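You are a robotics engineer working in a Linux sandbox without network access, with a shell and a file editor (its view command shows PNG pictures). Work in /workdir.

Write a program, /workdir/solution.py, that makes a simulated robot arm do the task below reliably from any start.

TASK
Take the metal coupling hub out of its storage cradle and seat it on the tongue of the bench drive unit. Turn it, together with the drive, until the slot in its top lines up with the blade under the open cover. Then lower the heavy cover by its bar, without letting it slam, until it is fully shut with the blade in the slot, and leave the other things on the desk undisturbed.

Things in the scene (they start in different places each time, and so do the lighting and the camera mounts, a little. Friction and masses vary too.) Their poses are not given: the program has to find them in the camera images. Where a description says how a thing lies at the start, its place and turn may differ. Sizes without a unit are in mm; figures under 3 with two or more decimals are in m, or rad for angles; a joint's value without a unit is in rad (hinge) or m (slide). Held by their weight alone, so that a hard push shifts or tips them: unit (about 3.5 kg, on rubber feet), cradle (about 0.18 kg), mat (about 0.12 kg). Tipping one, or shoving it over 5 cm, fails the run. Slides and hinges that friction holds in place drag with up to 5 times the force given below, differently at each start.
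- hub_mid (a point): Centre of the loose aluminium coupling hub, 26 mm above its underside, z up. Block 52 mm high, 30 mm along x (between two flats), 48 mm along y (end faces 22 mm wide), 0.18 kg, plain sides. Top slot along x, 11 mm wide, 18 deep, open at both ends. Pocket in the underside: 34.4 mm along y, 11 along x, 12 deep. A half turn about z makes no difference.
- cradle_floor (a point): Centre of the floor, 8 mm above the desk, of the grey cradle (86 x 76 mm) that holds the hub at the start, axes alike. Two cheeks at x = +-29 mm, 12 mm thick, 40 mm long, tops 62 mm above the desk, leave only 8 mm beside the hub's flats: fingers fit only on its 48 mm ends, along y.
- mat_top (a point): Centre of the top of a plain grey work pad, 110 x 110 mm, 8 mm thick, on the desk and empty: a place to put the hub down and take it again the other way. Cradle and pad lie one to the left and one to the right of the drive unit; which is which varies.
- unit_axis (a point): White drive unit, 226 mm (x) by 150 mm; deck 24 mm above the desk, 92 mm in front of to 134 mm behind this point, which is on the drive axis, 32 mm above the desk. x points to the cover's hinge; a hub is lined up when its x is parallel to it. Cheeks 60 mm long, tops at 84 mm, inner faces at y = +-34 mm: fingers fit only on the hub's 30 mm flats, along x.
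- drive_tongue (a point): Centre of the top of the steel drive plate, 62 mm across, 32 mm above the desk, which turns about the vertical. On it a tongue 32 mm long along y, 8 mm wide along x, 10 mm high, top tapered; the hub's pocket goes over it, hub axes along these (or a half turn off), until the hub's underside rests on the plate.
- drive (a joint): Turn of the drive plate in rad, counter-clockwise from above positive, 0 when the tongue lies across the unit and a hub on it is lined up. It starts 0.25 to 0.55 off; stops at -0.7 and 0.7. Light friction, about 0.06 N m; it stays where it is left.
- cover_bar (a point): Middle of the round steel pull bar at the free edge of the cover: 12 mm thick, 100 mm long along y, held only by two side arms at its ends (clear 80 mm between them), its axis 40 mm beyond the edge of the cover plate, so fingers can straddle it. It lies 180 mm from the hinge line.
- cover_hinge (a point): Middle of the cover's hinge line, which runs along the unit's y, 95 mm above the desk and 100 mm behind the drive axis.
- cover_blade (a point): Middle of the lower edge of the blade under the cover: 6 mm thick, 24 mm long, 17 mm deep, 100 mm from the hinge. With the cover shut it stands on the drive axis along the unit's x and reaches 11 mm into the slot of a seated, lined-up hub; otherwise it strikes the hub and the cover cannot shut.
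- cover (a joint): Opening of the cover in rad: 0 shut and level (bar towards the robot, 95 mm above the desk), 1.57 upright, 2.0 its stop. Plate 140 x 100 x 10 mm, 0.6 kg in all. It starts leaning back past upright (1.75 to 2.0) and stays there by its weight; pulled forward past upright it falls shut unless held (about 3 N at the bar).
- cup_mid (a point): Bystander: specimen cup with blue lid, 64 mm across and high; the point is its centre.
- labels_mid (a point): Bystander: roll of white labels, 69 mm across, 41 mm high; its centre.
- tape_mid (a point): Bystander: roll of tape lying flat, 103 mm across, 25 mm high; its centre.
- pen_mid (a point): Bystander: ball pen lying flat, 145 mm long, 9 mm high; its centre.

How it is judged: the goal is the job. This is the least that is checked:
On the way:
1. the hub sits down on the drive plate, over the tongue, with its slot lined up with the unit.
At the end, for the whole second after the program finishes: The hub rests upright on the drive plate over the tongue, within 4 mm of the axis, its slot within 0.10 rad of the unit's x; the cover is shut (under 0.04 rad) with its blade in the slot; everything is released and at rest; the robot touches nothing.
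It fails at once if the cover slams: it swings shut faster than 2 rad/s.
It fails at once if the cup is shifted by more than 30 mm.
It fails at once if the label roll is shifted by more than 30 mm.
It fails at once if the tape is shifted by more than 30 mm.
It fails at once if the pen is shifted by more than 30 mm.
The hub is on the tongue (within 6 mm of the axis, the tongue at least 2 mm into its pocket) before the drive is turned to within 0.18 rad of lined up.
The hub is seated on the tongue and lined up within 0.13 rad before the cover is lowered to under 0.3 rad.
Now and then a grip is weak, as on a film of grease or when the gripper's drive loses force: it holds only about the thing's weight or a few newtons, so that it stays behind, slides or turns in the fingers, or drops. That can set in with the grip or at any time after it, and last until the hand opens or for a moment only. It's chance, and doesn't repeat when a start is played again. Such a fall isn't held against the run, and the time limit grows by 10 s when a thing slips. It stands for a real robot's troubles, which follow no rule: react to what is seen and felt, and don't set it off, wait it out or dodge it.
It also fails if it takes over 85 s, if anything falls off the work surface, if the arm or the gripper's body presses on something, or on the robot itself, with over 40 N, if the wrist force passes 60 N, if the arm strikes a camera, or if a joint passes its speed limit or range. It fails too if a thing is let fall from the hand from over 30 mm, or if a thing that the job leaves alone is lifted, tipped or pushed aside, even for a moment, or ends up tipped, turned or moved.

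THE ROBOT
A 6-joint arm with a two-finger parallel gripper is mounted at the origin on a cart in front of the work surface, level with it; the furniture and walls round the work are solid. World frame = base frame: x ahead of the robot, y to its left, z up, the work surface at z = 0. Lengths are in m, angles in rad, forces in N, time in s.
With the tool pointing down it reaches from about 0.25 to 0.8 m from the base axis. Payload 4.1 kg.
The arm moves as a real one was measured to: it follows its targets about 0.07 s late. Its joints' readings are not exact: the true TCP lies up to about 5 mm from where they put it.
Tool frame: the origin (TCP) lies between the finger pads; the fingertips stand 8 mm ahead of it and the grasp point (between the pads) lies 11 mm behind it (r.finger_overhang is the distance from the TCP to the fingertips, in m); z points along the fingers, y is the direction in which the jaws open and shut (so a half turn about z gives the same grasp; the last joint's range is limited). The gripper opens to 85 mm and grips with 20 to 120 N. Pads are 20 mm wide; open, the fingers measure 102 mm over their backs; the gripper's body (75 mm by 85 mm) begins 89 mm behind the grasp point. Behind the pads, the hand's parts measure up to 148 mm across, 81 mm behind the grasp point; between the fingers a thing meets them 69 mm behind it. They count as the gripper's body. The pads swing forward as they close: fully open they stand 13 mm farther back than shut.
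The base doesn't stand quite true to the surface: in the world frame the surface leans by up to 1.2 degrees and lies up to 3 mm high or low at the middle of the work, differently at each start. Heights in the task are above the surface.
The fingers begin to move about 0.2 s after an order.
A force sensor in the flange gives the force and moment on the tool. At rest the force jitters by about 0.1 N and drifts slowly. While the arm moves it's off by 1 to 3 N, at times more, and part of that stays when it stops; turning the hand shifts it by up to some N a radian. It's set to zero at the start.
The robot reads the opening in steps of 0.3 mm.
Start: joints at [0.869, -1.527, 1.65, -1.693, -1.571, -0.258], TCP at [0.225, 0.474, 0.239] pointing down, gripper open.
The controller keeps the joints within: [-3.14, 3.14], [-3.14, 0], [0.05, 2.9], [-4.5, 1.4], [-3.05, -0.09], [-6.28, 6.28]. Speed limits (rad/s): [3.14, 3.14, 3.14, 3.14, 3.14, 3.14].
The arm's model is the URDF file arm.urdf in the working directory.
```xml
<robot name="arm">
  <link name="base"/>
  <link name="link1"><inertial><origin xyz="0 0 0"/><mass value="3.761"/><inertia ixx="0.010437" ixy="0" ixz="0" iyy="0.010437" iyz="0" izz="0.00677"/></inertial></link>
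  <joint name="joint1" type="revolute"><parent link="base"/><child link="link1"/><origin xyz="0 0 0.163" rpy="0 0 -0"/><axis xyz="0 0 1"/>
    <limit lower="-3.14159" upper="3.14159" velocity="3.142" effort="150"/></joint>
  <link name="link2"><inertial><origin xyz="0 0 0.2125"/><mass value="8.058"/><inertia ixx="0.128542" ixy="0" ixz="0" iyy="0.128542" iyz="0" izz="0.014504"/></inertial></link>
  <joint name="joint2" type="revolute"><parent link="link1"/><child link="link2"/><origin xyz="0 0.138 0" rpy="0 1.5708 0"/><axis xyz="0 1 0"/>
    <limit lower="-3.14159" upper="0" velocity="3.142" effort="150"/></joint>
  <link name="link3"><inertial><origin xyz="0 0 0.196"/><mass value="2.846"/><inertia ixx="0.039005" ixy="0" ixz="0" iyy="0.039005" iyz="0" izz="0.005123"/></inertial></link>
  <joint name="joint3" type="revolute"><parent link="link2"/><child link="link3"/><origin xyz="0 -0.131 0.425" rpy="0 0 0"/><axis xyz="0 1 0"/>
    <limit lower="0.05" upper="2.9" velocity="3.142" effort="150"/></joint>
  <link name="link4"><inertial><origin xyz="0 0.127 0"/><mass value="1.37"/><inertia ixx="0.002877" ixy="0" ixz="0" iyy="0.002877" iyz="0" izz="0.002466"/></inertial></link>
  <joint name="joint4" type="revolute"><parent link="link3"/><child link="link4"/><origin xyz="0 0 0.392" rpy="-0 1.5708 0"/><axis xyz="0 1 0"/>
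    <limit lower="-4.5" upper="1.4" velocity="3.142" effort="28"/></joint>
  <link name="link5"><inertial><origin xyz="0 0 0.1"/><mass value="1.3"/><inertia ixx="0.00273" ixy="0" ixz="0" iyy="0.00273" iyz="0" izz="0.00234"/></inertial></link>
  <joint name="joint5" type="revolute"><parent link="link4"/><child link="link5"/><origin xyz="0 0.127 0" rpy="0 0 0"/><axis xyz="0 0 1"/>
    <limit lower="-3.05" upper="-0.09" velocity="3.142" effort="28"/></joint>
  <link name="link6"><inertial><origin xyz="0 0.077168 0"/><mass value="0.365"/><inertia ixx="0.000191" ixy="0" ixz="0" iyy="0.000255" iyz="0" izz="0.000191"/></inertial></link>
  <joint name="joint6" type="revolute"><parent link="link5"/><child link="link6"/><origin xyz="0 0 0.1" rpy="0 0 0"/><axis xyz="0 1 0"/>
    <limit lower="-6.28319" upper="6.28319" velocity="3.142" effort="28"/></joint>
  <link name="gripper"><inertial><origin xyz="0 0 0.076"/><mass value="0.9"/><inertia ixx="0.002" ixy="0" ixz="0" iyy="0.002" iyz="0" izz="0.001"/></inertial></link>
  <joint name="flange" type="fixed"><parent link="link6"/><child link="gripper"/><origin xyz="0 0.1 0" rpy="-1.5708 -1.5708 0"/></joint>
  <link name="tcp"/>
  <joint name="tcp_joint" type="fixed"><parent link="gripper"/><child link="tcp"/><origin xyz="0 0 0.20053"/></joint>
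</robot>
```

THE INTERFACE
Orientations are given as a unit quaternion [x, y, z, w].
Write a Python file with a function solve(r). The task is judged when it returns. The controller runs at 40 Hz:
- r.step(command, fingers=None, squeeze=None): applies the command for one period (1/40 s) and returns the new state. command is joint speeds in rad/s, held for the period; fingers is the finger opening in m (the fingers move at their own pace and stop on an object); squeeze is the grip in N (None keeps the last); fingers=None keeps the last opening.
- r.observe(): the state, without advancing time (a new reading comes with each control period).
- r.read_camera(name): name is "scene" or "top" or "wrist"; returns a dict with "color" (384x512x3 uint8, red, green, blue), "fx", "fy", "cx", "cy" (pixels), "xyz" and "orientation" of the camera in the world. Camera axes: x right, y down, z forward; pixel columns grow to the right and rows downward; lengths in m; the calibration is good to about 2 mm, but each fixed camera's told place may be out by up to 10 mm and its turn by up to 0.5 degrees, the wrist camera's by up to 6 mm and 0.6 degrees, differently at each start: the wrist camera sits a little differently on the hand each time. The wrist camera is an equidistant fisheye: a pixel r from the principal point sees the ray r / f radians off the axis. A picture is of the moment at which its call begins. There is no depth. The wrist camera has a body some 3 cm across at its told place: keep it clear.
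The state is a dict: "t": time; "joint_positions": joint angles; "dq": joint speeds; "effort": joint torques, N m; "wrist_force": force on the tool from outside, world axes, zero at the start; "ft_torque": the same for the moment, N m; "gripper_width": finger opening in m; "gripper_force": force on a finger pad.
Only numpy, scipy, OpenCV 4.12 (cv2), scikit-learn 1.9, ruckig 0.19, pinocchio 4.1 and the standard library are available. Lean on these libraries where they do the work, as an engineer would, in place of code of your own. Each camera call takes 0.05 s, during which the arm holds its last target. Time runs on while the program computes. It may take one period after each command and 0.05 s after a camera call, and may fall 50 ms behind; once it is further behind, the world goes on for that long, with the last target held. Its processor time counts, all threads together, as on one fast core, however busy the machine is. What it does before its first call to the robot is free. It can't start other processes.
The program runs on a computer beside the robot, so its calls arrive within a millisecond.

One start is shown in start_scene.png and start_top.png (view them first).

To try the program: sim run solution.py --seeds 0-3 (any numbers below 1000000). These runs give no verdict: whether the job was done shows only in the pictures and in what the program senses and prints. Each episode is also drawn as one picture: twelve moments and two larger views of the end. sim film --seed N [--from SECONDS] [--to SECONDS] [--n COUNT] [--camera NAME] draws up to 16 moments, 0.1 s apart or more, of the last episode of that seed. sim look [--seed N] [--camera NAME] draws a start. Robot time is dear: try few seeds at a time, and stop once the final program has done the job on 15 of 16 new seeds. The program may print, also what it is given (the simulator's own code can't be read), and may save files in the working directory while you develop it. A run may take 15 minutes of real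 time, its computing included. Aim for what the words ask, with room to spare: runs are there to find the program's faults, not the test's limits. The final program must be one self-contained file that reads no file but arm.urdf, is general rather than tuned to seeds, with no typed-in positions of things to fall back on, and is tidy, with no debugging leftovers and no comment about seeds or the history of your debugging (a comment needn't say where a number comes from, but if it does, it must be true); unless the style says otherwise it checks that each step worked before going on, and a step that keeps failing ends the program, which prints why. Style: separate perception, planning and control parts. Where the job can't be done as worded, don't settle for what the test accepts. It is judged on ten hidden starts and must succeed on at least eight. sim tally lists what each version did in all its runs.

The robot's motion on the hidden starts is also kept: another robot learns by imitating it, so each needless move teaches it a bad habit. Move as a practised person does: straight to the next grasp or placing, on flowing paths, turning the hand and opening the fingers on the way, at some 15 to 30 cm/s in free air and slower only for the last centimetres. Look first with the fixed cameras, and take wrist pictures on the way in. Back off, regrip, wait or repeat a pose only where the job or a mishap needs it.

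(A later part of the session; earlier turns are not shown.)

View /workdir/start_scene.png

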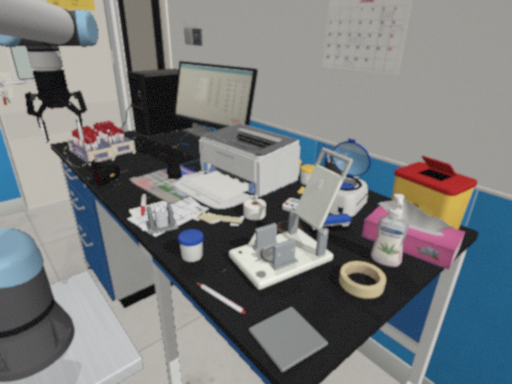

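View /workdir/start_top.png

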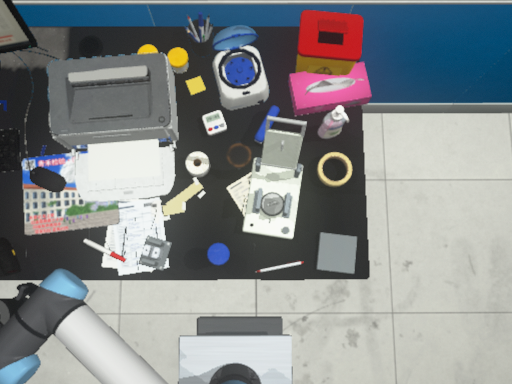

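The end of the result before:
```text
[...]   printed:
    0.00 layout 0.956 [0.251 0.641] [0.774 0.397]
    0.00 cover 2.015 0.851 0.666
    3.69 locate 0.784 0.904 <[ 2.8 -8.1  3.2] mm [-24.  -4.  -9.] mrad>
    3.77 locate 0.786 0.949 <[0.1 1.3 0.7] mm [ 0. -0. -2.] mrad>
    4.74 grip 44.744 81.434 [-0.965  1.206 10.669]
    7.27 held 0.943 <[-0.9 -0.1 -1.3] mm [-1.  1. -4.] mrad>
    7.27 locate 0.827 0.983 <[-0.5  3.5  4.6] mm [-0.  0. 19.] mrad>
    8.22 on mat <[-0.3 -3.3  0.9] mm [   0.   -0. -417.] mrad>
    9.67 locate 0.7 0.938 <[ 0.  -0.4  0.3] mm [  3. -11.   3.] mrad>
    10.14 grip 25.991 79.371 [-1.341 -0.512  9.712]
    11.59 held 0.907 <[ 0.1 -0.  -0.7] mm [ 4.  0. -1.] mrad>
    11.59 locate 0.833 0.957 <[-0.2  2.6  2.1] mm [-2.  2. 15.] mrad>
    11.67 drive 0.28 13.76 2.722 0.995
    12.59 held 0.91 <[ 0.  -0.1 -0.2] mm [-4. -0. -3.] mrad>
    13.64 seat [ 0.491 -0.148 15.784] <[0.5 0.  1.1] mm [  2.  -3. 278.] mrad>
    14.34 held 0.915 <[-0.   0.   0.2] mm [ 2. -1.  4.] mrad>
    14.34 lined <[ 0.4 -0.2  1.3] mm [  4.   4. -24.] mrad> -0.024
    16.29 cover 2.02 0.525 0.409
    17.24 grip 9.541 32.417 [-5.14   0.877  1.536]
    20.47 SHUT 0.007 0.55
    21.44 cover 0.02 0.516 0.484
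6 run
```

```bash
cd /workdir; python3 dev/show.py data/run_6.pkl; python3 dev/tr.py data/run_6.pkl 8 8.8 11.5;python3 dev/tr.py data/run_6.pkl 1 11.8 12.5; grep -A30 'seed 16' data/last.log | grep arc
```

View /workdir/pics/s.png

View /workdir/pics/film_36_12.png

```text
8.81 [ 456.8 -275.    39.3] 1.523 [-1.7  0.7  0.1] [-0.01  0.04 -0.03] 32.9 0.0 0.0
9.01 [ 456.9 -275.1   40. ] 1.523 [-0.9  0.2 -0.7] [-0.08 -0.02 -0.02] 26.0 79.0 0.0
9.21 [ 456.4 -274.6   54.3] 1.523 [-1.4 -1.  -3. ] [-0.01  0.06 -0.03] 26.0 79.1 0.0
9.41 [ 456.8 -274.5   97.3] 1.523 [-0.6  0.1 -1.6] [-0.1   0.07 -0.03] 26.0 79.1 0.0
9.61 [ 462.  -256.2  125.4] 1.522 [-2.1 -1.7  0.1] [-0.24  0.1  -0.04] 26.0 79.1 0.0
9.81 [ 474.9 -206.9  127.3] 1.523 [-1.  -0.4 -0.9] [-0.03  0.05 -0.02] 26.0 79.1 0.0
10.01 [ 489.4 -152.7  127.3] 1.524 [-1.9 -0.1 -1.7] [-0.03  0.02 -0.04] 27.6 47.3 0.0
10.21 [ 502.5 -103.4  127.3] 1.524 [-1.5  0.5 -1.4] [ 0.18 -0.02 -0.04] 27.6 47.0 0.0
10.46 [507.5 -84.3 127.2] 1.524 [-1.8  0.3 -1.8] [-0.    0.04 -0.05] 27.6 47.0 0.0
10.66 [508.  -80.2 126.9] 1.564 [-2.2 -1.6 -1.4] [-0.17  0.07 -0.05] 27.6 47.0 0.0
10.86 [510.2 -60.6 125.4] 1.751 [-2.5  0.1 -1. ] [ 0.06  0.01 -0.04] 27.6 47.0 0.0
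11.06 [511.3 -51.6 116.5] 1.836 [-3.   0.4 -0.4] [ 0.02 -0.   -0.04] 27.6 47.0 0.0
11.26 [510.7 -51.6  90.7] 1.837 [-2.4 -0.1 -2.8] [-0.01 -0.02 -0.03] 27.6 47.0 0.0

11.81 [509.9 -51.3  75.5] 1.838 [-2.6 -0.1 -0.8] [-0.02  0.   -0.04] 27.6 47.0 0.0
11.83 [509.9 -51.3  75. ] 1.838 [-2.2 -0.1 -1.6] [-0.   -0.   -0.03] 27.6 47.0 0.0
11.86 [509.9 -51.2  74.5] 1.838 [-2.4 -0.2 -1.3] [-0.02  0.01 -0.05] 27.6 47.0 0.0
11.88 [509.9 -51.3  74. ] 1.838 [-2.9 -0.1 -1.2] [-0.01  0.   -0.05] 27.6 47.0 0.0
11.91 [509.9 -51.2  73.5] 1.838 [-2.7 -0.1 -1.3] [-0.01  0.01 -0.04] 27.6 47.0 0.0
11.93 [509.9 -51.2  73. ] 1.838 [-2.3 -0.2 -1.3] [-0.02 -0.   -0.03] 27.6 47.0 0.0
11.96 [509.9 -51.2  72.5] 1.838 [-2.6 -0.4 -1.9] [-0.01  0.   -0.03] 27.6 47.0 0.0
11.98 [509.9 -51.2  72. ] 1.838 [-3.   0.  -1.3] [-0.    0.01 -0.03] 27.6 47.0 0.0
12.01 [509.9 -51.2  71.5] 1.838 [-3.1  0.1 -1.2] [-0.   -0.   -0.02] 27.6 47.0 0.0
12.03 [509.9 -51.3  71. ] 1.838 [-4.4  0.6  4.8] [ 0.03  0.51 -0.02] 27.6 46.5 0.0
12.06 [510.  -51.3  70.7] 1.838 [-4.3 -0.   5.6] [-0.02  0.43 -0.03] 27.6 46.2 0.0
12.08 [510.1 -51.4  70.3] 1.838 [-4.3 -0.1  5.7] [-0.05  0.44 -0.05] 27.6 46.6 0.0
12.11 [510.2 -51.4  69.9] 1.838 [-3.9 -0.4  4.9] [-0.07  0.37 -0.04] 27.6 47.0 0.0
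12.18 [510.1 -51.4  70.1] 1.838 [-2.8 -0.1 -1.6] [-0.02  0.01 -0.05] 27.6 46.7 0.0
12.21 [510.  -51.4  70.1] 1.838 [-2.9 -0.3 -1.4] [-0.02  0.02 -0.05] 27.6 46.7 0.0
12.23 [510.  -51.3  70.2] 1.838 [-2.8 -0.1 -1.8] [-0.02  0.01 -0.04] 27.6 46.7 0.0
12.26 [510.  -51.3  70.3] 1.838 [-2.8 -0.4 -2. ] [-0.02 -0.01 -0.04] 27.6 46.7 0.0
12.28 [509.9 -51.3  70.6] 1.838 [-2.8 -0.5 -2.5] [-0.02  0.   -0.04] 27.6 46.7 0.0
12.31 [509.9 -51.3  71.1] 1.838 [-2.8  0.  -2. ] [-0.02  0.01 -0.03] 27.6 46.7 0.0
12.33 [509.8 -51.3  72.1] 1.837 [-2.2 -0.2 -2.5] [-0.03 -0.02 -0.05] 27.6 46.7 0.0
12.36 [509.8 -51.2  73.5] 1.837 [-1.8 -0.8 -2.2] [-0.02 -0.01 -0.04] 27.6 46.7 0.0
12.38 [509.7 -51.2  75.4] 1.837 [-2.5 -0.2 -2.9] [-0.01  0.   -0.04] 27.6 46.7 0.0
12.41 [509.7 -51.2  78. ] 1.837 [-3.   0.5 -3.1] [ 0.01  0.   -0.02] 27.6 46.7 0.0
12.43 [509.7 -51.2  81.2] 1.837 [-2.5  0.3 -3.1] [-0.   -0.01 -0.03] 27.6 46.7 0.0
12.46 [509.7 -51.2  85. ] 1.837 [-2.4 -0.  -3.5] [-0.01 -0.   -0.04] 27.6 46.7 0.0
12.48 [509.7 -51.2  89.5] 1.837 [-2.3  0.8 -3.2] [-0.02  0.01 -0.05] 27.6 46.7 0.0

    17.19 arc 2.006 [-0.419  0.047  1.136] [-0.05   0.     0.019] 9.541 32.244
    17.59 arc 1.75 [-2.57   1.28   4.428] [-0.048  0.006  0.029] 9.541 31.924
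    17.99 arc 1.395 [-7.325  3.376  3.568] [-0.063  0.261  0.568] 9.541 31.816
    18.39 arc 1.039 [-4.496  7.726  3.827] [-0.185  0.741  0.978] 9.541 31.953
    18.79 arc 0.683 [-2.513 10.084  1.785] [-0.371  1.615  1.211] 9.541 32.126
    19.19 arc 0.328 [-2.19  11.453  1.007] [-0.522  2.714  1.278] 9.541 32.067
    19.59 arc 0.059 [ 1.054 10.977  0.097] [-0.536  3.926  1.251] 9.541 31.525
    19.99 arc 0.022 [-0.522  7.152  0.8  ] [-0.512  4.757  1.22 ] 9.541 31.446
```

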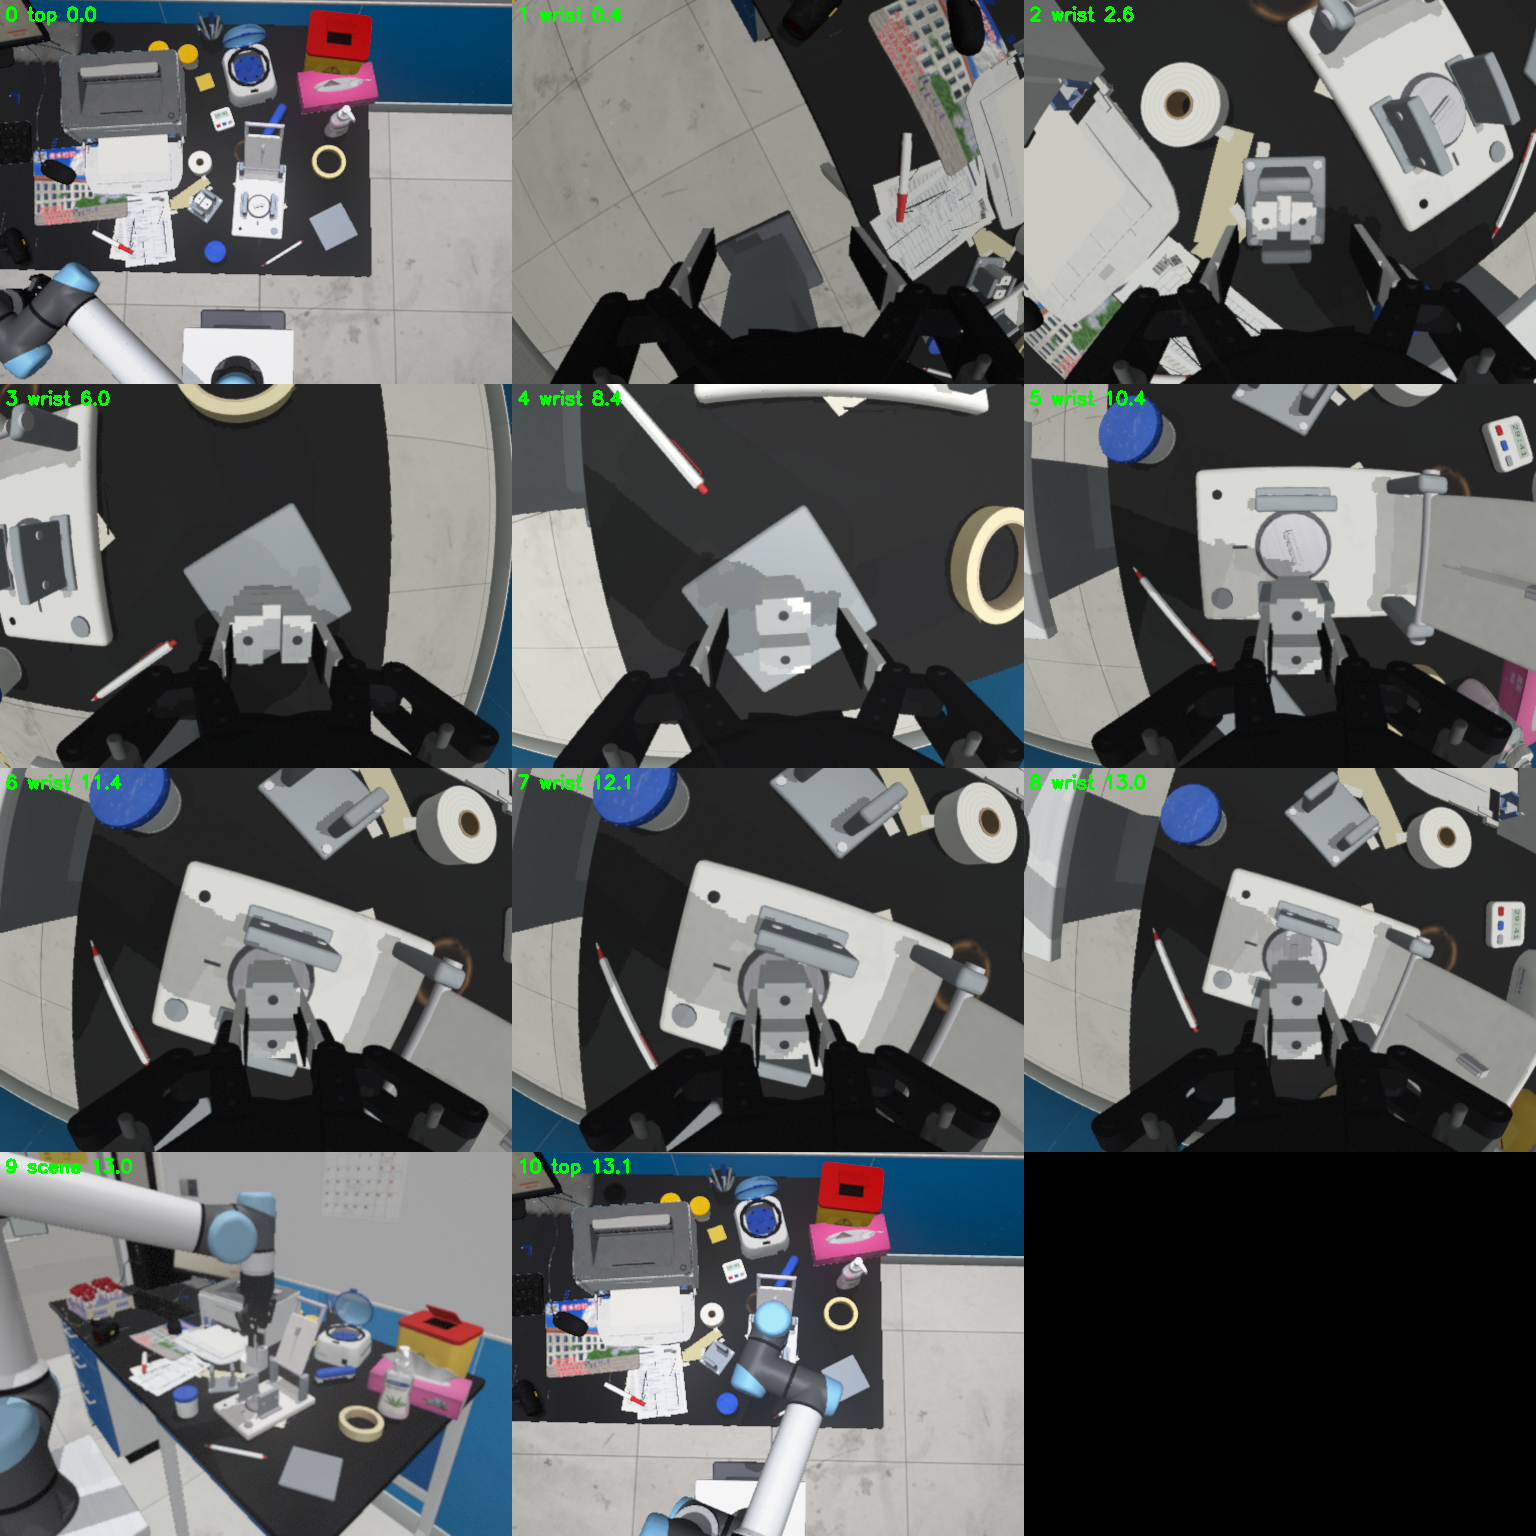

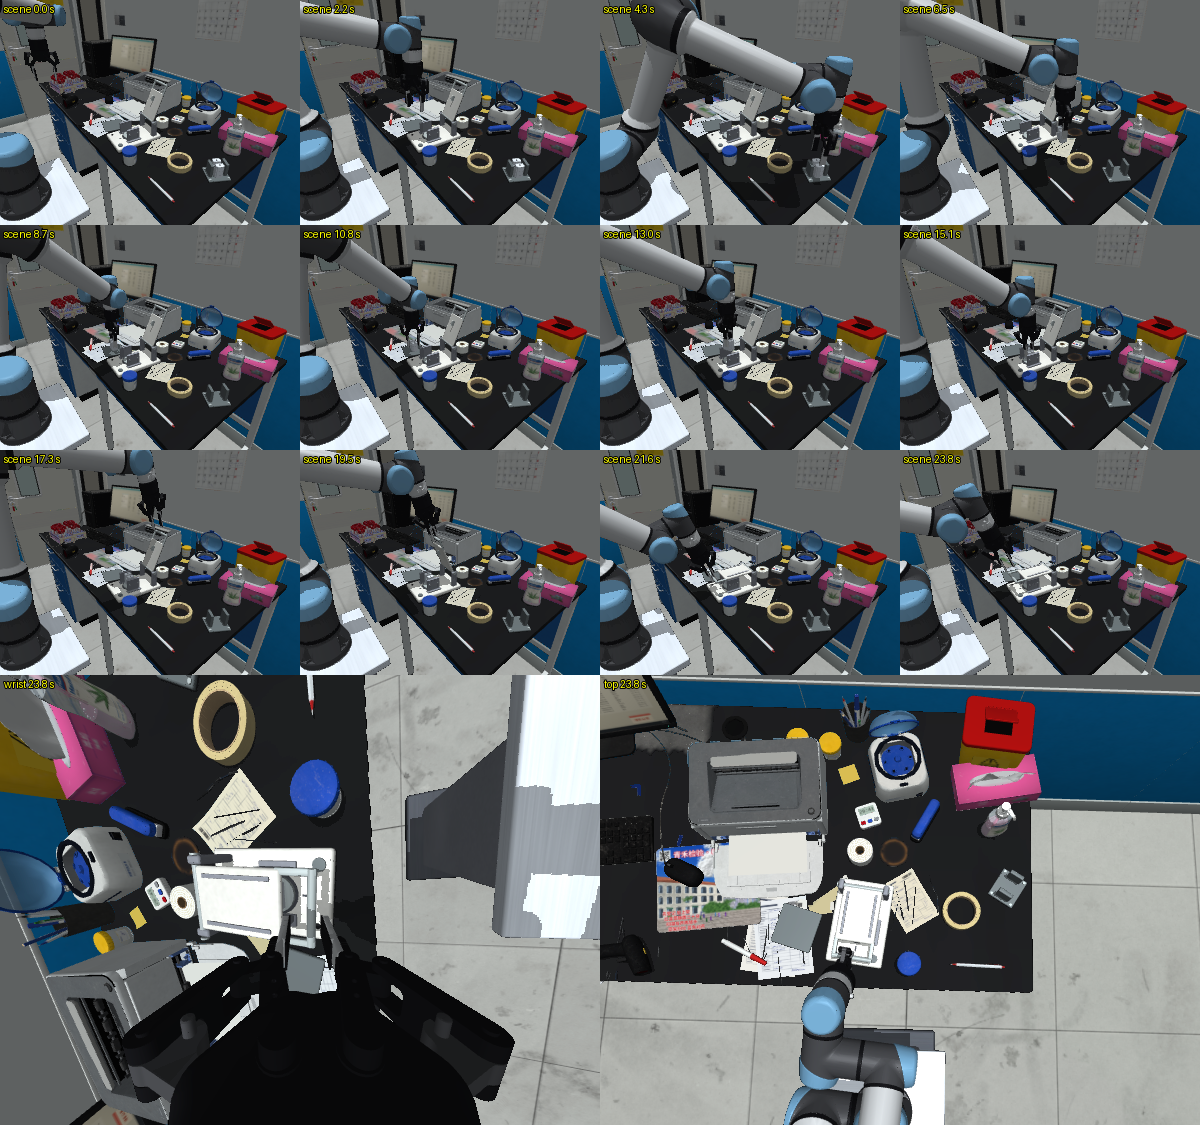

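```bash
cd /workdir; python3 dev/tr.py data/run_6.pkl 1 9.8 10.05; python3 - <<'E'
import pickle,cv2,numpy as np
rows=[]
for s,idx in((6,(5,6,7,8)),(9,(4,5,6,7))):
    P=pickle.load(open(f'data/run_{s}.pkl','rb'))['pics']
    rows.append(np.hstack([cv2.resize((255*(P[i][1]['color'][175:335,220:320,::-1]/255)**.6).astype('u1'),None,fx=4.5,fy=4.5,interpolation=2) for i in idx]))
cv2.imwrite('pics/s.png',np.vstack(rows))
E
```

View /workdir/pics/s.png

```text
9.81 [ 474.9 -206.9  127.3] 1.523 [-1.  -0.4 -0.9] [-0.03  0.05 -0.02] 26.0 79.1 0.0
9.83 [ 476.7 -200.1  127.3] 1.523 [-1.9  0.2 -1.5] [-0.01  0.05 -0.03] 26.0 79.1 0.0
9.86 [ 478.5 -193.3  127.3] 1.523 [-1.8  1.1 -2.1] [-0.01  0.04 -0.02] 26.0 79.1 0.0
9.88 [ 480.3 -186.5  127.3] 1.523 [-1.4  1.  -2.2] [-0.03  0.06 -0.05] 27.0 61.2 0.0
9.91 [ 482.1 -179.7  127.3] 1.523 [-2.4  1.2 -1.2] [-0.    0.07 -0.04] 27.6 49.3 0.0
9.93 [ 484.  -173.   127.3] 1.523 [-2.4  0.4 -1. ] [-0.02  0.04 -0.04] 27.6 49.3 0.0
9.96 [ 485.8 -166.2  127.3] 1.523 [-2.8  0.1 -2. ] [-0.03  0.03 -0.03] 27.6 49.3 0.0
9.98 [ 487.6 -159.5  127.3] 1.523 [-1.9  0.2 -2.9] [-0.02  0.04 -0.03] 27.6 48.8 0.0
10.01 [ 489.4 -152.7  127.3] 1.524 [-1.9 -0.1 -1.7] [-0.03  0.02 -0.04] 27.6 47.3 0.0
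10.03 [ 491.2 -145.9  127.3] 1.524 [-1.2  0.  -1.6] [-0.    0.04 -0.03] 27.6 47.3 0.0
```

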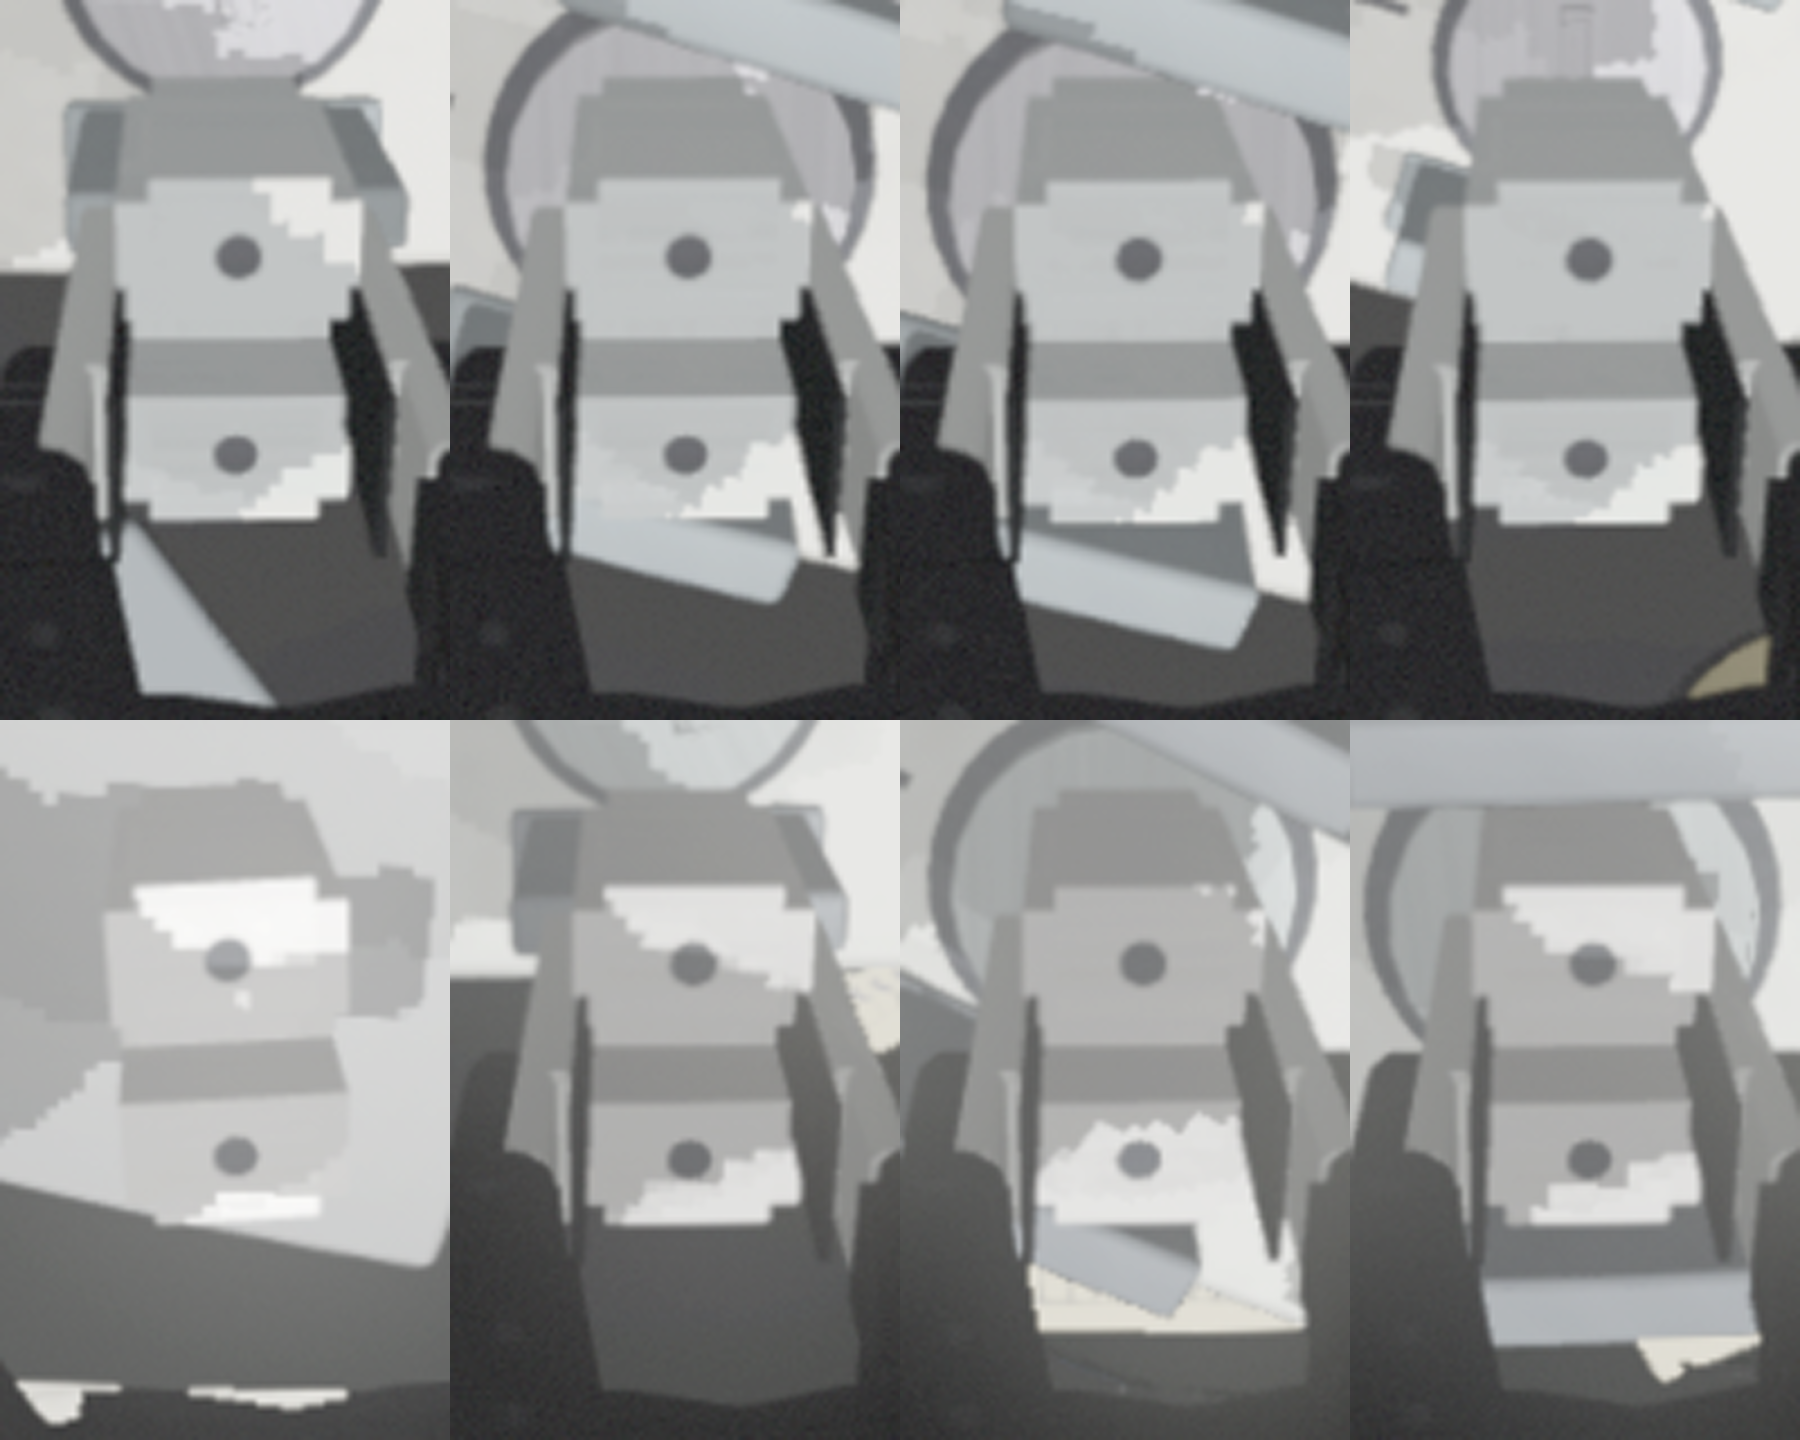

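```bash
cd /workdir; cat > dev/t3.py <<'E'
exec(open('src/0_head.py').read()+open('src/1_perception.py').read()+open('src/2_planning.py').read()+open('dev/note.py').read())
import sys,pickle
K=Kinematics();_n=note;ims=[]
for s in map(int,sys.argv[1:]):
    L=pickle.load(open(f'data/run_{s}.pkl','rb'));P=L['pics'];note=lambda*a:0
    u,c,m=find_layout(View(P[0][1],told_pose(P[0][1])))
    M=calibrate_mount(P[1][1],K.forward(P[1][2]['joint_positions']).inverse()*told_pose(P[1][1]))
    n,sh,st=P[8];T=K.forward(st['joint_positions']);w=View(sh,T*M,True,[(hand_shape(st['gripper_width']),T)])
    U=locate(w,UNIT,u,.03,.05).pose;h=locate(w,HUB,U,.004,.1,[(UNIT,U)],STANDING)
    t=P[7][2]['t'];tz=lambda t:[x[1]['ft_torque'][2] for x in L['trace'] if x[1]['t']>=t][0]
    _n(s,h.score,U.inverse()*h.pose,'torque',tz(t-.3)-tz(t+.6),tz(t)-tz(t+.6))
    f=np.array([x[1]['gripper_force'] for x in L['trace']])[::10];print('   ',f[f>0].round().astype(int))
    ims.append(cv2.resize(cv2.normalize(w.plan(U*shift(z=.052),(70,70),.0007),None,0,255,cv2.NORM_MINMAX),None,fx=2,fy=2))
cv2.imwrite('pics/s.png',np.hstack(ims))
E
python3 dev/t3.py 1 11 12 16 14 9 13
```

```text
0.00 1.0 0.955 <[ 0.8 -0.5  4.9] mm [-1. -0. 68.] mrad> torque 0.247 0.011
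    [62 61 61 61 61 61 61 61 61 61 61 61 61 61 62 53 59 59 59 59 59 59 59 59 59 59 59 59 59 59 60 60 60 60 60 32 32 32 31 32 32 33 32 33 32 32 32 32 33 33]
0.00 11.0 0.964 <[-0.1  0.3  1.6] mm [-1. -1. 39.] mrad> torque 0.11 0.007
    [ 6 61 61 61 61 61 61 61 61 61 61 61 62 61 61 62  0 59 59 59 59 59 59 59 59 59 59 59 59 59 59 59 60 59 59 32 32 32 31 31 32 32 32 32 32 32 32 32 32 34]
0.00 12.0 0.901 <[0.1 0.9 0.3] mm [ 1. -5. 47.] mrad> torque 0.23 0.223
    [12 82 82 82 82 82 82 82 82 82 82 82 82 82 82 82 82 82 79 79 79 79 79 79 79 79 79 79 79 79 79 80 79 79 79 79 33 32 32 32 32 32 33 32 33 33 32 32 32 33]
0.00 16.0 0.955 <[-0.   0.   1.6] mm [ 1. -0.  8.] mrad> torque 0.208 0.196
    [82 82 82 82 82 82 82 82 82 82 82 82 82 84 79 79 79 79 79 79 79 79 79 79 79 79 79 79 79 79 30  5 32 32 32 32 32 32 32 32 32 32 31 31 33]
0.00 14.0 0.91 <[0.6 1.4 4.3] mm [ 1. -5. 50.] mrad> torque 0.197 0.18
    [82 82 82 82 82 82 82 82 82 82 82 82 82 82 82 83 24 79 79 79 79 79 79 79 79 79 79 79 79 79 79 79 79 79 30  5 33 32 32 32 32 33 33 33 34 34 35 35 35 35 35]
0.00 9.0 0.901 <[-0.4  0.1  1.7] mm [-4. -1. 12.] mrad> torque 0.217 0.192
    [12 82 48 48 48 48 48 48 48 48 48 48 48 48 48 48 48 79 79 79 79 79 79 79 79 79 79 79 79 79 79 79 79 79 79 79 32 32 32 32 32 33 33 33 33 33 33 33 33 34]
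0.00 13.0 0.802 <[-0.7  0.7  0.2] mm [-0. -1. -2.] mrad> torque 0.142 0.118
    [81 82 82 82 82 82 82 82 82 82 82 82 82 82 82 80 79 79 79 79 79 79 79 79 79 79 79 79 79 79 79 79 79 32 32 32 32 32 32 32 32 32 32 32 32 32 33]
[ WARN:0@9.167] global loadsave.cpp:1063 imwrite_ Unsupported depth image for selected encoder is fallbacked to CV_8U.
```

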